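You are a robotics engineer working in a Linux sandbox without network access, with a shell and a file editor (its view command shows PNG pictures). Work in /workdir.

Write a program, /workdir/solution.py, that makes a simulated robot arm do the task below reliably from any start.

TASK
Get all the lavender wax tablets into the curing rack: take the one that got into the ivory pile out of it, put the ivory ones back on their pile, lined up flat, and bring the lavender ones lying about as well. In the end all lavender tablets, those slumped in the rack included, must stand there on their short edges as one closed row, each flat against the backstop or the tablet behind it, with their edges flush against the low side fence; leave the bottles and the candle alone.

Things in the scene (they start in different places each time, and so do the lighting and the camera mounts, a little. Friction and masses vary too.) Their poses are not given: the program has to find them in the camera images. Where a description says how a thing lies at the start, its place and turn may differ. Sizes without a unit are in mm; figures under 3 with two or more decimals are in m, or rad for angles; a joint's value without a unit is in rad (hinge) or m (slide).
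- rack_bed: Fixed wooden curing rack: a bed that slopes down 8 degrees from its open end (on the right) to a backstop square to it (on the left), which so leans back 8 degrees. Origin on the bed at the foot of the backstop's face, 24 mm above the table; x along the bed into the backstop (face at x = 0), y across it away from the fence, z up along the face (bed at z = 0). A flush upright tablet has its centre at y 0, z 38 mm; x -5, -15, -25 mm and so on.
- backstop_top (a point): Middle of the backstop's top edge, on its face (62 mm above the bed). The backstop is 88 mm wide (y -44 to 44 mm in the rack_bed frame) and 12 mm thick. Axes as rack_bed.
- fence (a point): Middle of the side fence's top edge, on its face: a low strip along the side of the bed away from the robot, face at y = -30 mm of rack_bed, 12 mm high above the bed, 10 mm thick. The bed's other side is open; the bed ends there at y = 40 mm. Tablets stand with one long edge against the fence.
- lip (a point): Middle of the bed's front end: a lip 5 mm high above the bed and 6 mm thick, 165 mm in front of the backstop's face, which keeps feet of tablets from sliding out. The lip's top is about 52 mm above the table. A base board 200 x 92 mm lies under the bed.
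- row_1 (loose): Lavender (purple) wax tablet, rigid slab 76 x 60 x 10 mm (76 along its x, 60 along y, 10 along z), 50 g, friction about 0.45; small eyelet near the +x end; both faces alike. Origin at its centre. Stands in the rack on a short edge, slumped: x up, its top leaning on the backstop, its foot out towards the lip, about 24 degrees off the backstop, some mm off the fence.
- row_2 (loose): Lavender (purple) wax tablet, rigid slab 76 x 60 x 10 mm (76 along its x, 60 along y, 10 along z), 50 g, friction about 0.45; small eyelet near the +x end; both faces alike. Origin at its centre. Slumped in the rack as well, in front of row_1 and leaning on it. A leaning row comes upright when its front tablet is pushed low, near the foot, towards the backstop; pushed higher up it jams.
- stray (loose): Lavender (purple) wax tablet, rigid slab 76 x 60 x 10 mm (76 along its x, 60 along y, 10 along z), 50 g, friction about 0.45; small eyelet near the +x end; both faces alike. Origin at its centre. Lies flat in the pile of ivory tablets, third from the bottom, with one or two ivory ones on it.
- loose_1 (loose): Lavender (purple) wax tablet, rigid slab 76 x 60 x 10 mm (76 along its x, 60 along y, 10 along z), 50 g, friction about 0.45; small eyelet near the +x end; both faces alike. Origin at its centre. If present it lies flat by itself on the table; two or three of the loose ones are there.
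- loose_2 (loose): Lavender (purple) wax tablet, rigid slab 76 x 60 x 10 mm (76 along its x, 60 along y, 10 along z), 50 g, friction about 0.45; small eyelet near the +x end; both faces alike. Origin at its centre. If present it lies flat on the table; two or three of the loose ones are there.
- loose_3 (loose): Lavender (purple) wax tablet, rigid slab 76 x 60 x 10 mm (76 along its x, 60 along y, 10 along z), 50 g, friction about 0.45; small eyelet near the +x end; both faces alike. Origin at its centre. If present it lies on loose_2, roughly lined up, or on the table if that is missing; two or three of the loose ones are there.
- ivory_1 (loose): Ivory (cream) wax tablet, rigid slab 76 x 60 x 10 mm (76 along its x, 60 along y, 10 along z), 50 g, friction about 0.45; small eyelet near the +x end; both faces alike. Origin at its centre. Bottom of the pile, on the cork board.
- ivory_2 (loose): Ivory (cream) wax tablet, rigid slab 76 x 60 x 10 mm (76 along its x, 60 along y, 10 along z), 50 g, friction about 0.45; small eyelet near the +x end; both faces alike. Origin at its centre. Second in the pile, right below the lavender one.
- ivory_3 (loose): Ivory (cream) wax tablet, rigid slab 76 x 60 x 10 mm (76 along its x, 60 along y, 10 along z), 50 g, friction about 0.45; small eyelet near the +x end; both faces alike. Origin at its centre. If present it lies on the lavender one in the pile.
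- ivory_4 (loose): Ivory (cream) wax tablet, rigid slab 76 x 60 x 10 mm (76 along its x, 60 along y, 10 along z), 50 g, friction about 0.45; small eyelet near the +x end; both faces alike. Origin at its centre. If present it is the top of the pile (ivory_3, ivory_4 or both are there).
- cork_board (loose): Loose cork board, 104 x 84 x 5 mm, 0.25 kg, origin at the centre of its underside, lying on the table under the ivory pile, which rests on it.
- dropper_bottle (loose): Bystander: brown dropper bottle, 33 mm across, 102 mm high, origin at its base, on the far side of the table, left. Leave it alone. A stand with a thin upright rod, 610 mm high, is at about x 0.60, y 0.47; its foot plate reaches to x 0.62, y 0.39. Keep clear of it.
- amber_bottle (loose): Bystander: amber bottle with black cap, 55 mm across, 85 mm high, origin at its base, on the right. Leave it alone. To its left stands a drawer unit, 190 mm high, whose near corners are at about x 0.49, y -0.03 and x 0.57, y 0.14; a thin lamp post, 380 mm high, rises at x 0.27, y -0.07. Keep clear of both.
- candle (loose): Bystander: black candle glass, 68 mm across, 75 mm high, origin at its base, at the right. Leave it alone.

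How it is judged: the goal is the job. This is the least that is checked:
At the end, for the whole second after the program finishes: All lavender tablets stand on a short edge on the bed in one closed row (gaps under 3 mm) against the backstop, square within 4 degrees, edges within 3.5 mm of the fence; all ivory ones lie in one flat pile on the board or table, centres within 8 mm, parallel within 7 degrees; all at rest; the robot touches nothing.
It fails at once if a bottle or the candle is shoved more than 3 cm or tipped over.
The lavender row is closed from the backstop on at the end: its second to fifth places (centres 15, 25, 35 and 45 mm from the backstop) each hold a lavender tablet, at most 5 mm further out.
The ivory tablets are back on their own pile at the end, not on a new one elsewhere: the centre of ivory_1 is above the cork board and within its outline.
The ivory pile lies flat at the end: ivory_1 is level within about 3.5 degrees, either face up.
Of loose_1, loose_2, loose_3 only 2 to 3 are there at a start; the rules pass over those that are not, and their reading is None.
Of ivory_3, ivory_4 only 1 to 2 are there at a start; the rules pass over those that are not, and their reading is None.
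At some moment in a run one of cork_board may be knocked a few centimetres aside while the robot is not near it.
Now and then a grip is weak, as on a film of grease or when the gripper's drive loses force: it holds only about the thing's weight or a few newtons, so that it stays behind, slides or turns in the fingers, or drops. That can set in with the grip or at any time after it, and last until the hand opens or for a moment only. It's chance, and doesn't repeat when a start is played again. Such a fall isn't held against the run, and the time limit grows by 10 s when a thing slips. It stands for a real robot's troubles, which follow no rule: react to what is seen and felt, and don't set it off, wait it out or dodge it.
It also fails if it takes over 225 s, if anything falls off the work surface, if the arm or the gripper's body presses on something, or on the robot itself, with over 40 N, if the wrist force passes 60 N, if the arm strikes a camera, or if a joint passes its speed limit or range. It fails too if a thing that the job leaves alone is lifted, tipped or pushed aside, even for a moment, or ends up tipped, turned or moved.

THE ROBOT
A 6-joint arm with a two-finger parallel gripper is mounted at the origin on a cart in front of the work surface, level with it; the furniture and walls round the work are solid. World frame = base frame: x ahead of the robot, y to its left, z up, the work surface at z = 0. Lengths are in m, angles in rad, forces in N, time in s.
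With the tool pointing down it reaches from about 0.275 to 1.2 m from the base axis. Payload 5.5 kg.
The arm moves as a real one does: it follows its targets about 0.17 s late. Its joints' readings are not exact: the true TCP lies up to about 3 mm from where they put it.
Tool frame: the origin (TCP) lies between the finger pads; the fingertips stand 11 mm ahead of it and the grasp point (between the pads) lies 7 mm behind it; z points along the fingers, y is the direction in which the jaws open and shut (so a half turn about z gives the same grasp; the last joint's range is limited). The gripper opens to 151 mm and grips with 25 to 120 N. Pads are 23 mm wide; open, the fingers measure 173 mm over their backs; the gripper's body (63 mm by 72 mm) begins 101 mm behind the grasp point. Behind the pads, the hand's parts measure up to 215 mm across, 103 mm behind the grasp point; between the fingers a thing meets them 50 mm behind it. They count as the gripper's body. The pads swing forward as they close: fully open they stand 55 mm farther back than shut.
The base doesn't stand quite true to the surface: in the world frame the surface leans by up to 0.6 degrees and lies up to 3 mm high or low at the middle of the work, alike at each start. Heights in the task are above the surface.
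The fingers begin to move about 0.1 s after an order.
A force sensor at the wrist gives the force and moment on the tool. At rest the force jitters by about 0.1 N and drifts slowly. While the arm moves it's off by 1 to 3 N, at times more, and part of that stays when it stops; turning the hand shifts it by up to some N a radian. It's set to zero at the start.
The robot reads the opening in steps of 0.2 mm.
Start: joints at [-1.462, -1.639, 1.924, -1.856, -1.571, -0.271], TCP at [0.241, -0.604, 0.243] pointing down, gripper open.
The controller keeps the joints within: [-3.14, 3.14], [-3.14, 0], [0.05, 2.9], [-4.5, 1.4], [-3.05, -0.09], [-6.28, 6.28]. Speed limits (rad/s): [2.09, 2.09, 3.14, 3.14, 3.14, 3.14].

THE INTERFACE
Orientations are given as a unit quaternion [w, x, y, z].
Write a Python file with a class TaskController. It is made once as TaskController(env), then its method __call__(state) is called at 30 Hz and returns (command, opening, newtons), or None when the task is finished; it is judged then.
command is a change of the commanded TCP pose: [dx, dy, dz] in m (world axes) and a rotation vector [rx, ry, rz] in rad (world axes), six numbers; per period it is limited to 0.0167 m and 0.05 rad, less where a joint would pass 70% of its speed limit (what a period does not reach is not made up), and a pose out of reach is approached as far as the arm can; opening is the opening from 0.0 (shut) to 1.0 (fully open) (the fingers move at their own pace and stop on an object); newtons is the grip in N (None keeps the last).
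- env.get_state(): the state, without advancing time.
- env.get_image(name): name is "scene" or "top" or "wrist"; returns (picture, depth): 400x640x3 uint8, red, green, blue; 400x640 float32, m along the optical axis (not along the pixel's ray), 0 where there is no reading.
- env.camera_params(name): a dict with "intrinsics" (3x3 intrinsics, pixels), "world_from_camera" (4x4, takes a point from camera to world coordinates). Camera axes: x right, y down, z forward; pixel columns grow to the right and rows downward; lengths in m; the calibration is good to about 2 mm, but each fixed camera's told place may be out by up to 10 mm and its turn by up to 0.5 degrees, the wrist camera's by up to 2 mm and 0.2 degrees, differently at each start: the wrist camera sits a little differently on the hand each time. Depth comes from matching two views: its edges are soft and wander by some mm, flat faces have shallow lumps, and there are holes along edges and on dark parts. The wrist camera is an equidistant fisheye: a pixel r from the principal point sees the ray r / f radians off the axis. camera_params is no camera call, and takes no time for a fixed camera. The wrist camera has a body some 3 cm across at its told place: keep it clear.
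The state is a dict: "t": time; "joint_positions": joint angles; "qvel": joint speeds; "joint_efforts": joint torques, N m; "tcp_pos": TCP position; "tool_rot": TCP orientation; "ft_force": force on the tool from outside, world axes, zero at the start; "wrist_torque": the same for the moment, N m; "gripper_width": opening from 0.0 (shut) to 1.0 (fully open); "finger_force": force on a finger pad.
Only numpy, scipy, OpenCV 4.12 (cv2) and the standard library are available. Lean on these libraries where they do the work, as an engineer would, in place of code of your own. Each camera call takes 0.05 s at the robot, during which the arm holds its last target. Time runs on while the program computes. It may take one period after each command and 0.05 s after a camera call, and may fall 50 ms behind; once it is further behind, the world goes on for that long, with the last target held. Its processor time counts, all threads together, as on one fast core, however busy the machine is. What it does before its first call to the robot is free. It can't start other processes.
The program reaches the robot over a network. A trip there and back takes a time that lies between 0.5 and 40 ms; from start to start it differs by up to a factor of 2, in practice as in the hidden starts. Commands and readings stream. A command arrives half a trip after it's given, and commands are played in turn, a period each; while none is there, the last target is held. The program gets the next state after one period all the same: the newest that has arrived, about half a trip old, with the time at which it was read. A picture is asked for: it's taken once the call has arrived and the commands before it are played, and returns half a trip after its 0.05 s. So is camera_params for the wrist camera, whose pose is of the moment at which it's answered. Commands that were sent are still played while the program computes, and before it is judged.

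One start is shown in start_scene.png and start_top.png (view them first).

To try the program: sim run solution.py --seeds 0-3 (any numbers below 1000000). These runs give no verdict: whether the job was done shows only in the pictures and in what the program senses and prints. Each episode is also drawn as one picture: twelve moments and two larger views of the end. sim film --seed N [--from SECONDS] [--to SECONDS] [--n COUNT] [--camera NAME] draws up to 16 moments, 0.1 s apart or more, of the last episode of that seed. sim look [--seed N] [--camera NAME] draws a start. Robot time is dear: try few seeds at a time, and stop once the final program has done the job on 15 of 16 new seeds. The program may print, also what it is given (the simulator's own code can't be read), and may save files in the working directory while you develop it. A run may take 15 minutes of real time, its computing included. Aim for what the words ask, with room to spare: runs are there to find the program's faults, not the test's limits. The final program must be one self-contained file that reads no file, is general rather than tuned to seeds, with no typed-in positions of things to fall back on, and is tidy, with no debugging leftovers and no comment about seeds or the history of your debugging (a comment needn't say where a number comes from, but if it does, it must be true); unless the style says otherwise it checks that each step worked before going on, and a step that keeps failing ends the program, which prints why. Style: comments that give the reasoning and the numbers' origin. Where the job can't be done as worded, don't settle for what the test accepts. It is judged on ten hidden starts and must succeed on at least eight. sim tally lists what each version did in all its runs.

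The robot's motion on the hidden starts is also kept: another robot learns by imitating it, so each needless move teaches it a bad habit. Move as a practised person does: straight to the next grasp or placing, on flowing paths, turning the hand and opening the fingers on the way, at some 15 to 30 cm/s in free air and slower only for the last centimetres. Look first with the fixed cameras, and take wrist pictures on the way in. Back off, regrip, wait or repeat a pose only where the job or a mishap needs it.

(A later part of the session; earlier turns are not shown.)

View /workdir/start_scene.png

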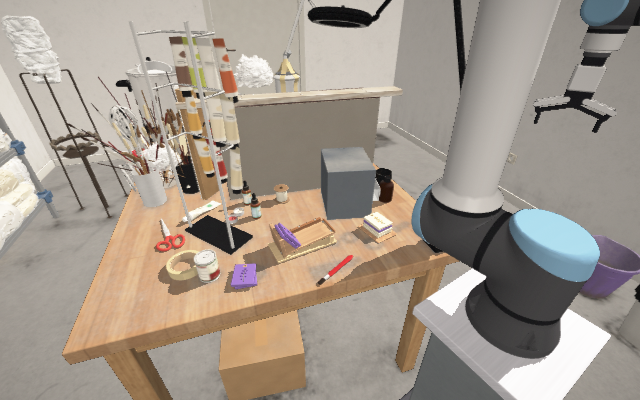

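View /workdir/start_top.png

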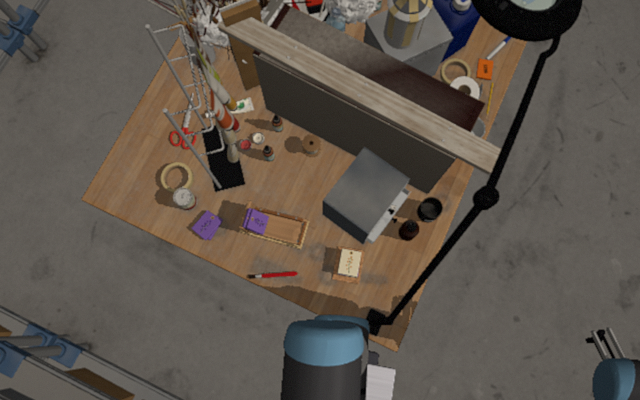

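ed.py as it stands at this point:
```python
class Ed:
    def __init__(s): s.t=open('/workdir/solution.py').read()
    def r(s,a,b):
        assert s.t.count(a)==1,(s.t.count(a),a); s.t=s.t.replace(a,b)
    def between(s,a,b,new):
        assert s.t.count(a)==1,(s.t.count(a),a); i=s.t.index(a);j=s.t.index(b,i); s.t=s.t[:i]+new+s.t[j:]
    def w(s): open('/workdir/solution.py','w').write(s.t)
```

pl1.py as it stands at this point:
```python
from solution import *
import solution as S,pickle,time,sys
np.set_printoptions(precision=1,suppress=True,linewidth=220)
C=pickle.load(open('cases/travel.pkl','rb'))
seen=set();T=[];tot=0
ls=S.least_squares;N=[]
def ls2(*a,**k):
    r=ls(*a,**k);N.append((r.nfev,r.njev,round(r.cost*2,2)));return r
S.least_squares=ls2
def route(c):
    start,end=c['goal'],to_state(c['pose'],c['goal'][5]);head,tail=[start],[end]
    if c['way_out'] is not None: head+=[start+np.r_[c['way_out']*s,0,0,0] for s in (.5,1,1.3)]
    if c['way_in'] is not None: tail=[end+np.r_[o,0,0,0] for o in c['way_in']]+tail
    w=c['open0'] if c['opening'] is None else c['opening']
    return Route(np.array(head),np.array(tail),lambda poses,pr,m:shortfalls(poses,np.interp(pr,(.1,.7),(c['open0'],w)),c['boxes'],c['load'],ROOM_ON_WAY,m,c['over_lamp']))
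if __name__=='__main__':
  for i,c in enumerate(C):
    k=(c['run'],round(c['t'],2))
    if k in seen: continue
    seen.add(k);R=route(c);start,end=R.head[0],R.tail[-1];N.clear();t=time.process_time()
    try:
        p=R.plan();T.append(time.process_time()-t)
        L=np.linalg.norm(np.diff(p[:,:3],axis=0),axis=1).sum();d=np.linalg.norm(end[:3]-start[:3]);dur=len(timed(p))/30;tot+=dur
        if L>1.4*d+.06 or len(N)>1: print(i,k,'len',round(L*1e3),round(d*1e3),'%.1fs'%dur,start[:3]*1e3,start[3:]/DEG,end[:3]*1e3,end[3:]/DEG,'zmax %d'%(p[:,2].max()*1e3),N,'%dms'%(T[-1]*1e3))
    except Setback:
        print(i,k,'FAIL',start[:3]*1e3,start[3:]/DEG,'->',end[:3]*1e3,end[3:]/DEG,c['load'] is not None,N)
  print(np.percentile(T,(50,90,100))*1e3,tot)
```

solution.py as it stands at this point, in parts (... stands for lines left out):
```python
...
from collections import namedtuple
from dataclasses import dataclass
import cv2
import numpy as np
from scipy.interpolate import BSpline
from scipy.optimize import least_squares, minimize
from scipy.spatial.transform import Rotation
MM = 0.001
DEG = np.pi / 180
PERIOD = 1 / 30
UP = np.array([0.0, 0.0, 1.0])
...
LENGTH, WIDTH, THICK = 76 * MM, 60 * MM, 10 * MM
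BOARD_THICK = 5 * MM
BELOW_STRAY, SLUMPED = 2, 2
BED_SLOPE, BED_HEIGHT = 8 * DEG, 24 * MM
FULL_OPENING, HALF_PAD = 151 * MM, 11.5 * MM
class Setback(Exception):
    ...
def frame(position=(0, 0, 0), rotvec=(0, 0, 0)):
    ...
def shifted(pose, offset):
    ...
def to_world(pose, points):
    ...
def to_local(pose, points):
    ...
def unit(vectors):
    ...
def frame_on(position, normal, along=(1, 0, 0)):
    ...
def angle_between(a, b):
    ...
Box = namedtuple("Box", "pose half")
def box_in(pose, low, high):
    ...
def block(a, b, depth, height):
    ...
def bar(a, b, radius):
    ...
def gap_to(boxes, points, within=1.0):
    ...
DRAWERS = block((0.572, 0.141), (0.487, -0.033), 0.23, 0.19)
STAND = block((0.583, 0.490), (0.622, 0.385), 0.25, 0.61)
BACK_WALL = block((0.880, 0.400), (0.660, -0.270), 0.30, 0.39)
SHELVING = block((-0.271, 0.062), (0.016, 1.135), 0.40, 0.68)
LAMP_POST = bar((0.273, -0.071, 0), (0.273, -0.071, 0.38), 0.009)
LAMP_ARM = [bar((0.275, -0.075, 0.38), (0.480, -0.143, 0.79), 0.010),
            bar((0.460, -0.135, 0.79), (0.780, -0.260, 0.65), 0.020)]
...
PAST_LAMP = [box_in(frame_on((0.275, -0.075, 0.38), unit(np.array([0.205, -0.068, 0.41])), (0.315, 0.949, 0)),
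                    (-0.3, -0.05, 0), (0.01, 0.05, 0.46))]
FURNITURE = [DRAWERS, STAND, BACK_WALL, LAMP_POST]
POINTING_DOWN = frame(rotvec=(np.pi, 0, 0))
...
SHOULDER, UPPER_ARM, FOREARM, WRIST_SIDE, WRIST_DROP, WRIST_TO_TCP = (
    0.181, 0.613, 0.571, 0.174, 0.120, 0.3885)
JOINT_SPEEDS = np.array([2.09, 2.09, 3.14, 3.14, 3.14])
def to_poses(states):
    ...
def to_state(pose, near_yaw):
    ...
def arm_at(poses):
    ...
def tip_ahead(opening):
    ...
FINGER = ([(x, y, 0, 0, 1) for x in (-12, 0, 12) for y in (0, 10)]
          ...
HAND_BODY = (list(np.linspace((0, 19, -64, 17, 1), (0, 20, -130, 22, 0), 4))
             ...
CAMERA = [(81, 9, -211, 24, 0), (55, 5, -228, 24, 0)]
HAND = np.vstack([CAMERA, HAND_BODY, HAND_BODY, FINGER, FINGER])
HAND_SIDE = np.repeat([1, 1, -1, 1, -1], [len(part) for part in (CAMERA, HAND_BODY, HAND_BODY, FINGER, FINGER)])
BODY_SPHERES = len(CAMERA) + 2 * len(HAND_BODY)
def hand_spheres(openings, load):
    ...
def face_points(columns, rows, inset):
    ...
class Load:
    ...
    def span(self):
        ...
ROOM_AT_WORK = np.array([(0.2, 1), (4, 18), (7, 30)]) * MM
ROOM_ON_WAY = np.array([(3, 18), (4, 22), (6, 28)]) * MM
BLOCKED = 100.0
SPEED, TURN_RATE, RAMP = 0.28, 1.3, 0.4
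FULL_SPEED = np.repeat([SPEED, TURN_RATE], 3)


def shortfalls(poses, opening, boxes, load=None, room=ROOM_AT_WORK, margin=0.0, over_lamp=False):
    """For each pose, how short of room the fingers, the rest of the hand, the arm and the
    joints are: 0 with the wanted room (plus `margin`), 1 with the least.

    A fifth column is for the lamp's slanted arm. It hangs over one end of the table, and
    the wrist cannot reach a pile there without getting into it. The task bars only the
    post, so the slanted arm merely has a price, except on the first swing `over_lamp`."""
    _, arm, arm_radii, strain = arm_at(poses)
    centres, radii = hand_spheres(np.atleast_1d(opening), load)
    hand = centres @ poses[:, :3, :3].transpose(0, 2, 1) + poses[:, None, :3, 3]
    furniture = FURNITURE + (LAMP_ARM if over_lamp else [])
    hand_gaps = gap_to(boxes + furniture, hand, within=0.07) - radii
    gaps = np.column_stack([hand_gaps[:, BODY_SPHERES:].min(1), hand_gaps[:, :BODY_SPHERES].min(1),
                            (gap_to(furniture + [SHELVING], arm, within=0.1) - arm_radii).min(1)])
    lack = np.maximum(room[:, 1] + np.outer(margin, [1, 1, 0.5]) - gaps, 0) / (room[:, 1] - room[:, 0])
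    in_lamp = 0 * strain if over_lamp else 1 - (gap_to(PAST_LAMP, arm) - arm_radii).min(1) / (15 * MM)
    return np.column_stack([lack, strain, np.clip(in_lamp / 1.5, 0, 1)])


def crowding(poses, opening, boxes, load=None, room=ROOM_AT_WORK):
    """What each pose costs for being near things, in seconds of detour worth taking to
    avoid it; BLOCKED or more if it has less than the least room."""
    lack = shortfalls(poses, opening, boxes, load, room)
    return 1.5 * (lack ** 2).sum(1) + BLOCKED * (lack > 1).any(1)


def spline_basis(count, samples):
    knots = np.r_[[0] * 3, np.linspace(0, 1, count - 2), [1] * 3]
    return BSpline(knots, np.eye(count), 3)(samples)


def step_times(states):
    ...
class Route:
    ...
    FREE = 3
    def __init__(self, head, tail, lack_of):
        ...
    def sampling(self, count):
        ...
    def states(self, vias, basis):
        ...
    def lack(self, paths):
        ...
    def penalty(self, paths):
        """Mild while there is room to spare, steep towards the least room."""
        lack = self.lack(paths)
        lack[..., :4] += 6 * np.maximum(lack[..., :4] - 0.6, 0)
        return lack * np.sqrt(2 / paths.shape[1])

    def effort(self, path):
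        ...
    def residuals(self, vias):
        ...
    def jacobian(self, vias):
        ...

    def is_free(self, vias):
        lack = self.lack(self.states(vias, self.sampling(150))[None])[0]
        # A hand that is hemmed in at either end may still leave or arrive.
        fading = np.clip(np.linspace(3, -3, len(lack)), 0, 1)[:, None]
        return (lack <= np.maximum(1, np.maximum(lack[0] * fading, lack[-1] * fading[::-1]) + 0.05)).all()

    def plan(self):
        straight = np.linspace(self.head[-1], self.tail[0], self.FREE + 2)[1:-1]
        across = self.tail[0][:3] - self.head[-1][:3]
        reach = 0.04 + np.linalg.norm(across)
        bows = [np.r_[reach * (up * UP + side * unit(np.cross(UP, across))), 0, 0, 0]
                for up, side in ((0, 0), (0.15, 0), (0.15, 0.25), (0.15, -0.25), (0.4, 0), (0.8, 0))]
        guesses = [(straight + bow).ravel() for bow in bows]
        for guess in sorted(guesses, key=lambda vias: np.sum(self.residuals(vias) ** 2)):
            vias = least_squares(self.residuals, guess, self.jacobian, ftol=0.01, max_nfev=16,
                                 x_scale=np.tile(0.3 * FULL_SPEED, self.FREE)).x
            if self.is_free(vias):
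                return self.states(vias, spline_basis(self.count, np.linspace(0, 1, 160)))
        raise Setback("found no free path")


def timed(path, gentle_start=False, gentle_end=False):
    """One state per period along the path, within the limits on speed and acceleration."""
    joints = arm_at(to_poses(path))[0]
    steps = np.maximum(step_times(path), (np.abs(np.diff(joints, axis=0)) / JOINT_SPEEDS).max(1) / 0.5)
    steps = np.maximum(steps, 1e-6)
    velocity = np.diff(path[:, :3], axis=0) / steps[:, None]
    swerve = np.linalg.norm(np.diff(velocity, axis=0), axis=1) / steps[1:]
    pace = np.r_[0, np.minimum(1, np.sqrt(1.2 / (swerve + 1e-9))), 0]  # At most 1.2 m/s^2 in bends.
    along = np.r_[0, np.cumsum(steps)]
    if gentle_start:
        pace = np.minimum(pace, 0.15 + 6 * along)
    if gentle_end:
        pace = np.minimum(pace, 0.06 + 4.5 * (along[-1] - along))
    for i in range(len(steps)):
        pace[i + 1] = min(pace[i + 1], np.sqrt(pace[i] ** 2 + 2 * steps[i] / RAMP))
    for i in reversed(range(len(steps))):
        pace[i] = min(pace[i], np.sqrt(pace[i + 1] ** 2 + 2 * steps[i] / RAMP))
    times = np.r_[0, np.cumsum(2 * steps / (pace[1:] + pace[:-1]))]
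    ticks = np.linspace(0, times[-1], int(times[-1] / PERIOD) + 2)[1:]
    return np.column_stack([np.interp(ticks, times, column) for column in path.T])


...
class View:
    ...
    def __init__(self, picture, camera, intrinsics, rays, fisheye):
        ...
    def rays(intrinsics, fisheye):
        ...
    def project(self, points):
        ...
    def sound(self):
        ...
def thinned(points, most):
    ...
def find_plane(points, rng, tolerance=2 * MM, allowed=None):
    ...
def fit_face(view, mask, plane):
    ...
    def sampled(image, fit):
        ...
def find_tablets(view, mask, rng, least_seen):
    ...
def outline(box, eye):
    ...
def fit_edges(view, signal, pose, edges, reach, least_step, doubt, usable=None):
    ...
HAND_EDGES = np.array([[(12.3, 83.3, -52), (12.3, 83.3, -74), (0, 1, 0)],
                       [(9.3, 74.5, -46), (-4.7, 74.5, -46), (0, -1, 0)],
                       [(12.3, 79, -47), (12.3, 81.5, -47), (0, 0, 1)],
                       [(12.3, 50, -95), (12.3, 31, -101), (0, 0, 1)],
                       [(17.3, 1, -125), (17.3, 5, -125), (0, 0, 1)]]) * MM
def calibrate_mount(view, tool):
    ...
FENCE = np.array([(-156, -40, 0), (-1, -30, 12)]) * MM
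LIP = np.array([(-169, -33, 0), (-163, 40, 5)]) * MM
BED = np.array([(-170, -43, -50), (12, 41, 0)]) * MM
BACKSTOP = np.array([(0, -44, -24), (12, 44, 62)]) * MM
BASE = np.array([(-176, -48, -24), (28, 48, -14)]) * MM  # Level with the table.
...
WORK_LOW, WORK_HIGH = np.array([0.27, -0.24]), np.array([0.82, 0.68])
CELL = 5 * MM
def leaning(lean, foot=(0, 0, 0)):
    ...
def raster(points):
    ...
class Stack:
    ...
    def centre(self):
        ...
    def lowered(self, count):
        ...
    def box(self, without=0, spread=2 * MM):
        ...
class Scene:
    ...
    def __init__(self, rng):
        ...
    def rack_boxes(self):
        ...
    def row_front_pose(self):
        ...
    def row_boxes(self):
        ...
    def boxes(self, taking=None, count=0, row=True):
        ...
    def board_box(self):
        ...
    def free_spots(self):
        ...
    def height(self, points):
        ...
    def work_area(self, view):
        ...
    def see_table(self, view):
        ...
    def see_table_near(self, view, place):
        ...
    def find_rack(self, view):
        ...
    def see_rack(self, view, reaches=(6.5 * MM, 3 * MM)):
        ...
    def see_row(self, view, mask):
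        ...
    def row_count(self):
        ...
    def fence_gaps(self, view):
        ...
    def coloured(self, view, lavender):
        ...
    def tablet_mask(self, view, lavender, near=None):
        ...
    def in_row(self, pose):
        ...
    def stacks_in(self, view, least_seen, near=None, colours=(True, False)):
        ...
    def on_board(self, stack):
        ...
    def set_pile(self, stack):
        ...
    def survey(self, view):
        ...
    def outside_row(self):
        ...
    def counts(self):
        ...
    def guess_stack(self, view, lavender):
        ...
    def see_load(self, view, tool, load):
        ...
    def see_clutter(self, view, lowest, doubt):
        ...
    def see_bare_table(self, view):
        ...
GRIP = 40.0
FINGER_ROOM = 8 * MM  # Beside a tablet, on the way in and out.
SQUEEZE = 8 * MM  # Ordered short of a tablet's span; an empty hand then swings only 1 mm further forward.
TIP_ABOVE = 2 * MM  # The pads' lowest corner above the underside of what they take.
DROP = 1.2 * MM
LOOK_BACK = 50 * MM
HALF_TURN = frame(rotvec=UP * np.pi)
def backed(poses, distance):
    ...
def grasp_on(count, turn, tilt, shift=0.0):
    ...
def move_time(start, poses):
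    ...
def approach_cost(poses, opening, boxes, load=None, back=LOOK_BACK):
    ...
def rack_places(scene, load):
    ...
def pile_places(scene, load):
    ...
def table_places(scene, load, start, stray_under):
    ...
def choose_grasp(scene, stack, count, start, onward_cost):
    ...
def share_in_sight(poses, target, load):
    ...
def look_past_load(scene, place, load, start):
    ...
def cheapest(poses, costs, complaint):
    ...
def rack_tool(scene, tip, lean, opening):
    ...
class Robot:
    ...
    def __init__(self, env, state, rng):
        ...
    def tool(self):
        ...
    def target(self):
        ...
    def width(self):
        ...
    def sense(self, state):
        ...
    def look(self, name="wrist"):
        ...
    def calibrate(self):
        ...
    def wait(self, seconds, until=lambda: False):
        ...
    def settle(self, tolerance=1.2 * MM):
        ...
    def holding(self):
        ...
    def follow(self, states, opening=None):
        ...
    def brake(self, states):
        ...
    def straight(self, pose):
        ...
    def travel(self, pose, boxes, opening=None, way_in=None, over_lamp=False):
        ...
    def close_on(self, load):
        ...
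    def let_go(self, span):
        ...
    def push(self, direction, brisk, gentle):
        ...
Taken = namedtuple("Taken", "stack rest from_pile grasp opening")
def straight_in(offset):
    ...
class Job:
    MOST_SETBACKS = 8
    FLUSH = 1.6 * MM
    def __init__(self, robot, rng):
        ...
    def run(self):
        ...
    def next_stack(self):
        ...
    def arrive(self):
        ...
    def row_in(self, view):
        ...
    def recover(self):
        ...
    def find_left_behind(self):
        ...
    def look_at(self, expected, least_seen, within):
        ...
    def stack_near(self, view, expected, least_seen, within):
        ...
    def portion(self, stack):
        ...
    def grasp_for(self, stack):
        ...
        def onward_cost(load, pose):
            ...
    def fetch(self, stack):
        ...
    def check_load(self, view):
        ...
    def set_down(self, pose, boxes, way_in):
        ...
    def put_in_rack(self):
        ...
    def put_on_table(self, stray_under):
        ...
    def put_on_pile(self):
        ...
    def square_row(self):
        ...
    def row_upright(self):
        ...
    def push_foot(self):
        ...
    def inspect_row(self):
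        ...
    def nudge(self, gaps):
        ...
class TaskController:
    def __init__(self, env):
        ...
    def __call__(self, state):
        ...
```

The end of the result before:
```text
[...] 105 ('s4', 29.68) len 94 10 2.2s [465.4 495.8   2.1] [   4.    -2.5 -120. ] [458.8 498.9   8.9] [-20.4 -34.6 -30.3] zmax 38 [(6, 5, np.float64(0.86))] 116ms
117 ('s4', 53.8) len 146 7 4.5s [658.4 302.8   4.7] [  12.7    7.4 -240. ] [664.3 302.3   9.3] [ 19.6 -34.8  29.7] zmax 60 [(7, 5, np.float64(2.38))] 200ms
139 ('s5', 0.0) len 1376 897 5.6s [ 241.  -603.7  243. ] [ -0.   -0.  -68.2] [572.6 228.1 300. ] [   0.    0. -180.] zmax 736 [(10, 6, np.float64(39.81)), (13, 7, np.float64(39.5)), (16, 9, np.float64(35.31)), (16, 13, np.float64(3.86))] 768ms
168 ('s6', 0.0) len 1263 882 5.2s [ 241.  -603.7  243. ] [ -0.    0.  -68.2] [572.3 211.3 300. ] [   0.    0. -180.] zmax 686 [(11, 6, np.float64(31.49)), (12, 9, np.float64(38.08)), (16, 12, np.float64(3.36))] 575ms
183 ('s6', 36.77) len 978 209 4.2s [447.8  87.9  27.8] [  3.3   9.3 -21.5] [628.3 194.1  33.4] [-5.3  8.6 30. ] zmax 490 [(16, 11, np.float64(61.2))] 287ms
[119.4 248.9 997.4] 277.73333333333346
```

```bash
cd /workdir && cat > pl2.py <<'E'
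from pl1 import *
for i in map(int,sys.argv[1:]):
    c=C[i];R=route(c);straight = np.linspace(R.head[-1], R.tail[0], 5)[1:-1]
    for bow in ([-.08,0,0],[-.08,0,.06],[0,0,0],[0,0,.25]):
        g=(straight+np.r_[bow,0,0,0]).ravel()
        r=ls(R.residuals,g,R.jacobian,ftol=.001,max_nfev=40,x_scale=np.tile(.3*FULL_SPEED,3));p=R.states(r.x,R.basis)
        print(i,bow,np.sum(R.residuals(g)**2),r.cost*2,r.nfev,R.is_free(r.x),'dur',len(timed(R.states(r.x,spline_basis(R.count,np.linspace(0,1,160)))))/30)
        if bow[2]==.06:print(np.hstack([p[:,:3]*1e3,p[:,3:]/DEG,R.lack(p[None])[0]])[::2])
print([(b.pose[:3,3]*1e3,b.half*1e3) for b in c['boxes']].__repr__().replace('), (','\n').replace('array',''))
E
OMP_NUM_THREADS=1 timeout 900 python3 pl2.py 55 13 183
```

```text
55 [-0.08, 0, 0] 32.939654201193505 1.9700682703017423 27 True dur 2.2
55 [-0.08, 0, 0.06] 33.85555384536495 2.0165866755676323 22 True dur 2.2
[[ 448.2 -105.3   80.5    9.7    0.7  -85.6    0.     0.     0.     0.     1. ]
 [ 412.3  -81.9   74.9    9.7    0.9  -80.9    0.     0.     0.     0.     1. ]
 [ 394.2  -54.7   72.8    8.5    1.6  -76.4    0.     0.3    0.     0.     1. ]
 [ 390.5  -24.8   73.3    6.5    2.7  -72.2    0.     0.3    0.2    0.     1. ]
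 [ 397.9    6.6   75.6    4.1    4.   -68.2    0.     0.     0.     0.     1. ]
 [ 413.2   38.1   78.8    1.6    5.4  -64.3    0.     0.     0.     0.     1. ]
 [ 433.    68.7   81.9   -0.7    6.5  -60.6    0.     0.     0.     0.     1. ]
 [ 454.1   97.    84.1   -2.3    7.5  -57.     0.1    0.     0.     0.     0.3]
 [ 473.5  122.1   84.5   -3.     7.9  -53.5    0.     0.     0.     0.     0. ]
 [ 490.8  143.8   83.2   -2.8    8.   -50.1    0.     0.     0.     0.     0. ]
 [ 507.   163.1   80.6   -1.9    7.9  -46.8    0.     0.     0.     0.     0. ]
 [ 522.9  180.5   76.9   -0.6    7.7  -43.4    0.     0.     0.     0.     0. ]
 [ 539.6  196.6   72.7    1.1    7.5  -40.1    0.     0.     0.     0.     0. ]
 [ 557.9  212.3   68.2    2.8    7.6  -36.7    0.     0.     0.     0.     0. ]
 [ 579.   228.1   63.8    4.3    8.   -33.3    0.     0.1    0.     0.     0. ]]
55 [0, 0, 0] 1472.8653811631048 2.012707717865135 31 True dur 2.2
55 [0, 0, 0.25] 7.130494672164891 2.469416106527382 22 True dur 2.5
13 [-0.08, 0, 0] 25.04343148445571 2.4962434446534854 11 True dur 2.6
13 [-0.08, 0, 0.06] 35.87868815402213 2.6072081974226133 8 True dur 2.6
[[ 512.9  310.6   91.9   28.9   -6.3 -102.     0.     0.     0.     0.     0.4]
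 [ 512.4  308.4   95.3   28.8   -6.2 -102.     0.     0.     0.     0.     0.5]
 [ 511.2  304.1   98.6   28.1   -5.9 -101.6    0.     0.     0.     0.     0.5]
 [ 508.6  295.2  102.5   26.4   -4.8 -100.5    0.     0.     0.     0.     0.4]
 [ 503.8  279.2  107.8   23.1   -2.9  -98.3    0.     0.     0.     0.     0.1]
 [ 496.2  254.6  115.    18.2   -0.   -95.1    0.     0.     0.     0.     0. ]
 [ 485.8  222.2  124.1   13.4    2.9  -91.3    0.     0.     0.     0.     0. ]
 [ 472.5  183.   135.1   10.2    5.1  -87.3    0.     0.     0.     0.     0.3]
 [ 456.1  138.   148.    10.1    5.5  -83.7    0.     0.     0.     0.     1. ]
 [ 438.5   89.5  161.1   13.1    4.5  -80.6    0.     0.     0.     0.     1. ]
 [ 423.2   41.2  170.9   17.6    3.   -77.9    0.     0.     0.3    0.     1. ]
 [ 413.6   -3.3  174.2   21.7    2.1  -75.2    0.     0.     0.     0.     1. ]
 [ 413.1  -40.6  167.8   24.     2.9  -72.4    0.3    0.1    0.     0.     1. ]
 [ 422.5  -70.3  151.3   24.8    5.4  -69.5    0.     0.     0.     0.     1. ]
 [ 441.   -93.4  125.7   25.2    9.   -66.6    0.     0.     0.     0.     1. ]
 [ 468.3 -110.8   91.8   26.6   13.1  -64.     0.     0.     0.     0.     1. ]]
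13 [0, 0, 0] 556.8377689200908 2.461075475954593 16 True dur 2.6
13 [0, 0, 0.25] 11.532905061369792 2.7472262453447365 30 True dur 2.7333333333333334
183 [-0.08, 0, 0] 379.59199774372775 101.46870552054634 20 False dur 3.9
183 [-0.08, 0, 0.06] 145.19927388992326 60.75446572645136 25 True dur 4.466666666666667
[[447.8  88.   48.1   3.3   9.3 -21.5   2.4   0.    0.    0.    1. ]
 [447.9  90.1  57.1   3.2   9.3 -21.3   2.3   0.    0.    0.    1. ]
 [448.8 104.5  97.3   2.4   9.3 -19.8   0.3   0.    0.    0.    1. ]
 [451.2 143.7 201.    0.4   9.4 -15.8   0.    0.    0.    0.    0. ]
 [456.5 205.6 359.6  -2.9   9.4  -9.    0.    0.    0.    0.    0. ]
 [467.  260.6 485.5  -6.1   9.4  -1.4   0.    0.    0.    0.    0. ]
 [485.2 276.9 486.2  -7.7   9.1   4.9   0.    0.    0.    0.    0. ]
 [509.6 254.7 364.9  -7.5   8.6   9.5   0.    0.    0.    0.    0. ]
 [534.9 225.4 220.2  -7.2   8.1  13.8   0.    0.    0.    0.    0. ]
 [556.8 217.1 142.   -7.8   7.8  19.    0.    0.5   0.    0.    0. ]
 [583.3 217.7 106.9  -8.    7.8  24.7   0.    0.    0.    0.    0. ]
 [628.3 194.1  33.4  -5.3   8.6  30.    0.    0.    0.    0.    0. ]]
183 [0, 0, 0] 548.4599757363878 61.09179818071341 20 True dur 4.366666666666666
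183 [0, 0, 0.25] 80.12162118605083 60.85704342884088 22 True dur 4.433333333333334
[(([534.7, 239.9, -53.8]), ([1000., 1000.,   50.])
([518.1, 246.1,  37.7]), ([77.5,  5. ,  6. ])
([470.5, 163.6,  46.9]), ([ 3. , 36.5,  2.5])
([483.8, 244.8,   7. ]), ([91., 42., 25.])
([492.4, 334.9,  38.2]), ([ 6., 44., 43.])
([483.6, 252.5,   1.7]), ([102.,  48.,   5.])
([ 636.9, -230.6,    5.9]), ([20.3, 10.6, 25.9])
([365.5, 223.7,  -4.5]), ([11.4, 48.3, 15.5])
([765.8, 207.4,   4.5]), ([14.8, 24.5, 24.5])
([690.3, 333.4,   4.4]), ([13.4, 23.9, 24.4])
([771.9, 392.7,  -2.9]), ([19.5, 44.1, 17.1])
([533.6, 540.2,   3.3]), ([11.2, 28.2, 23.3])
([601.8, 617.8,   3.2]), ([58. , 46.7, 23.2])
([738.4, 627.9,  -6. ]), ([39.4, 43.8, 14. ])
([ 628.8, -200.2,   25.8]), ([33.3, 40.3, 45.8])
([ 569.6, -144.8,   41.3]), ([24.5, 23.5, 61.3])
([780. , 207.5,  21.8]), ([27.9, 27.2, 41.8])
([689.7, 327.2,  38.3]), ([12.6, 15.8, 58.3])
([535.6, 558.3,  25.1]), ([30.7, 30.1, 45.1])
([303.8, -72.1,  28.4]), ([17.1, 12. , 48.4])
([449. ,  89.3,  27.8]), ([25.5, 20.8, 47.8])
([449.6,  87.1,  12.2]), ([40., 32., 10.])
([449.6,  87. ,  -0.3]), ([60. , 50. ,  2.5])
([487.4, 269.9,  58. ]), ([38., 36., 15.])
([487.2, 314.6,  60.5]), ([27.7, 35. , 38. ]))]
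```

```bash
cd /workdir && cat > x2.py <<'E'
from ed import Ed
e=Ed()
e.between("def shortfalls(","def spline_basis",'''def shortfalls(poses, opening, boxes, load=None, room=ROOM_AT_WORK, margin=0.0, overhead=()):
    """For each pose, how short of room the fingers, the rest of the hand, the arm and the
    joints are: 0 with the wanted room (plus `margin`), 1 with the least."""
    _, arm, arm_radii, strain = arm_at(poses)
    centres, radii = hand_spheres(np.atleast_1d(opening), load)
    hand = centres @ poses[:, :3, :3].transpose(0, 2, 1) + poses[:, None, :3, 3]
    furniture = [*FURNITURE, *overhead]
    hand_gaps = gap_to(boxes + furniture, hand, within=0.07) - radii
    gaps = np.column_stack([hand_gaps[:, BODY_SPHERES:].min(1), hand_gaps[:, :BODY_SPHERES].min(1),
                            (gap_to(furniture + [SHELVING], arm, within=0.1) - arm_radii).min(1)])
    lack = np.maximum(room[:, 1] + np.outer(margin, [1, 1, 0.5]) - gaps, 0) / (room[:, 1] - room[:, 0])
    return np.column_stack([lack, strain])


def crowding(poses, opening, boxes, load=None, room=ROOM_AT_WORK):
    """What each pose costs for being near things, in seconds of detour worth taking to
    avoid it; BLOCKED or more if it has less than the least room.

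    The lamp's slanted arm hangs over one end of the table, and the wrist cannot reach a
    pile there without getting into it. The task bars only the post, so at work the slanted
    arm merely has a price."""
    lack = shortfalls(poses, opening, boxes, load, room)
    _, arm, arm_radii, _ = arm_at(poses)
    in_lamp = np.clip(1 - (gap_to(PAST_LAMP, arm) - arm_radii).min(1) / (15 * MM), 0, 1.5)
    return 1.5 * (lack ** 2).sum(1) + in_lamp + BLOCKED * (lack > 1).any(1)


''')
e.r('''        lack[..., :4] += 6 * np.maximum(lack[..., :4] - 0.6, 0)
        return lack * np.sqrt(2 / paths.shape[1])''','''        return (lack + 4 * np.clip(lack - 0.5, 0, 1) ** 2) * np.sqrt(2 / paths.shape[1])''')
e.between("    def plan(self):","def timed(",'''    def plan(self, rise):
        """The first guess bows upwards by the share `rise` of its length."""
        straight = np.linspace(self.head[-1], self.tail[0], self.FREE + 2)[1:-1]
        across = self.tail[0][:3] - self.head[-1][:3]
        reach = 0.04 + np.linalg.norm(across)
        for up, side in ((rise, 0), (0.4, 0), (0.15, 0.25), (0.15, -0.25), (0.9, 0)):
            bow = np.r_[reach * (up * UP + side * unit(np.cross(UP, across))), 0, 0, 0]
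            vias = least_squares(self.residuals, (straight + bow).ravel(), self.jacobian, ftol=0.01,
                                 max_nfev=20, x_scale=np.tile(0.3 * FULL_SPEED, self.FREE)).x
            if self.is_free(vias):
                return self.states(vias, spline_basis(self.count, np.linspace(0, 1, 160)))
        raise Setback("found no free path")


''')
e.w()
E
python3 x2.py; sed -i "s/m,c\['over_lamp'\]))/m,LAMP_ARM if c['over_lamp'] else ()))/; s/p=R.plan();/p=R.plan(.7 if c['over_lamp'] else float(sys.argv[1]));/; s/round(r.cost\*2,2)/round(float(r.cost*2),2)/" pl1.py; for r in 0.05 0.15; do OMP_NUM_THREADS=1 timeout 900 python3 pl1.py $r; done
```

```text
0 ('s0', 0.0) len 1388 933 5.6s [ 241.  -603.7  243. ] [  0.    0.  -68.2] [613.3 250.2 300. ] [   0.    0. -180.] zmax 731 [(11, 8, 3.8)] 159ms
26 ('s0', 55.07) len 328 159 1.9s [398.3 -61.2  11.6] [  18.     9.2 -243.5] [ 456.3 -194.7   74.8] [  22.7    9.4 -247.8] zmax 179 [(6, 6, 10.72)] 76ms
34 ('s2', 0.0) len 1309 853 5.4s [ 241.  -603.7  243. ] [  0.    0.  -68.2] [570.7 181.3 300. ] [   0.    0. -180.] zmax 740 [(16, 12, 3.68)] 223ms
55 ('s2', 50.73) len 531 371 2.5s [ 448.2 -105.3   80.5] [  9.7   0.7 -85.6] [590.8 236.3  61.8] [  5.    8.4 -31.5] zmax 217 [(20, 10, 5.49), (15, 11, 1.39)] 474ms
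69 ('s3', 0.0) len 1316 849 5.4s [ 241.  -603.7  243. ] [ -0.   -0.  -68.2] [537.7 189.3 300. ] [   0.    0. -180.] zmax 741 [(14, 10, 3.73)] 180ms
92 ('s4', 0.0) len 1351 917 5.5s [ 241.  -603.7  243. ] [  0.    0.  -68.2] [558.4 255.1 300. ] [   0.    0. -180.] zmax 740 [(13, 10, 3.66)] 197ms
105 ('s4', 29.68) len 94 10 2.2s [465.4 495.8   2.1] [   4.    -2.5 -120. ] [458.8 498.9   8.9] [-20.4 -34.6 -30.3] zmax 38 [(4, 4, 0.86)] 61ms
117 ('s4', 53.8) len 140 7 4.5s [658.4 302.8   4.7] [  12.7    7.4 -240. ] [664.3 302.3   9.3] [ 19.6 -34.8  29.7] zmax 52 [(4, 4, 2.39)] 119ms
139 ('s5', 0.0) len 1377 897 5.6s [ 241.  -603.7  243. ] [ -0.   -0.  -68.2] [572.6 228.1 300. ] [   0.    0. -180.] zmax 735 [(8, 7, 3.86)] 129ms
168 ('s6', 0.0) len 1328 882 5.4s [ 241.  -603.7  243. ] [ -0.    0.  -68.2] [572.3 211.3 300. ] [   0.    0. -180.] zmax 740 [(18, 13, 3.68)] 255ms
183 ('s6', 36.77) len 528 209 2.6s [447.8  87.9  27.8] [  3.3   9.3 -21.5] [628.3 194.1  33.4] [-5.3  8.6 30. ] zmax 245 [(8, 7, 19.29)] 129ms
[ 75.2 188.9 474.6] 272.26666666666677
0 ('s0', 0.0) len 1388 933 5.6s [ 241.  -603.7  243. ] [  0.    0.  -68.2] [613.3 250.2 300. ] [   0.    0. -180.] zmax 731 [(11, 8, 3.8)] 164ms
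26 ('s0', 55.07) len 331 159 1.9s [398.3 -61.2  11.6] [  18.     9.2 -243.5] [ 456.3 -194.7   74.8] [  22.7    9.4 -247.8] zmax 181 [(4, 4, 10.71)] 53ms
34 ('s2', 0.0) len 1309 853 5.4s [ 241.  -603.7  243. ] [  0.    0.  -68.2] [570.7 181.3 300. ] [   0.    0. -180.] zmax 740 [(16, 12, 3.68)] 217ms
69 ('s3', 0.0) len 1316 849 5.4s [ 241.  -603.7  243. ] [ -0.   -0.  -68.2] [537.7 189.3 300. ] [   0.    0. -180.] zmax 741 [(14, 10, 3.73)] 184ms
92 ('s4', 0.0) len 1351 917 5.5s [ 241.  -603.7  243. ] [  0.    0.  -68.2] [558.4 255.1 300. ] [   0.    0. -180.] zmax 740 [(13, 10, 3.66)] 206ms
105 ('s4', 29.68) len 94 10 2.2s [465.4 495.8   2.1] [   4.    -2.5 -120. ] [458.8 498.9   8.9] [-20.4 -34.6 -30.3] zmax 38 [(4, 4, 0.86)] 58ms
117 ('s4', 53.8) len 140 7 4.5s [658.4 302.8   4.7] [  12.7    7.4 -240. ] [664.3 302.3   9.3] [ 19.6 -34.8  29.7] zmax 55 [(4, 4, 2.38)] 135ms
139 ('s5', 0.0) len 1377 897 5.6s [ 241.  -603.7  243. ] [ -0.   -0.  -68.2] [572.6 228.1 300. ] [   0.    0. -180.] zmax 735 [(8, 7, 3.86)] 154ms
168 ('s6', 0.0) len 1328 882 5.4s [ 241.  -603.7  243. ] [ -0.    0.  -68.2] [572.3 211.3 300. ] [   0.    0. -180.] zmax 740 [(18, 13, 3.68)] 251ms
183 ('s6', 36.77) len 510 209 2.5s [447.8  87.9  27.8] [  3.3   9.3 -21.5] [628.3 194.1  33.4] [-5.3  8.6 30. ] zmax 246 [(13, 10, 19.19)] 195ms
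[ 77.8 185.1 308. ] 271.9333333333334
```

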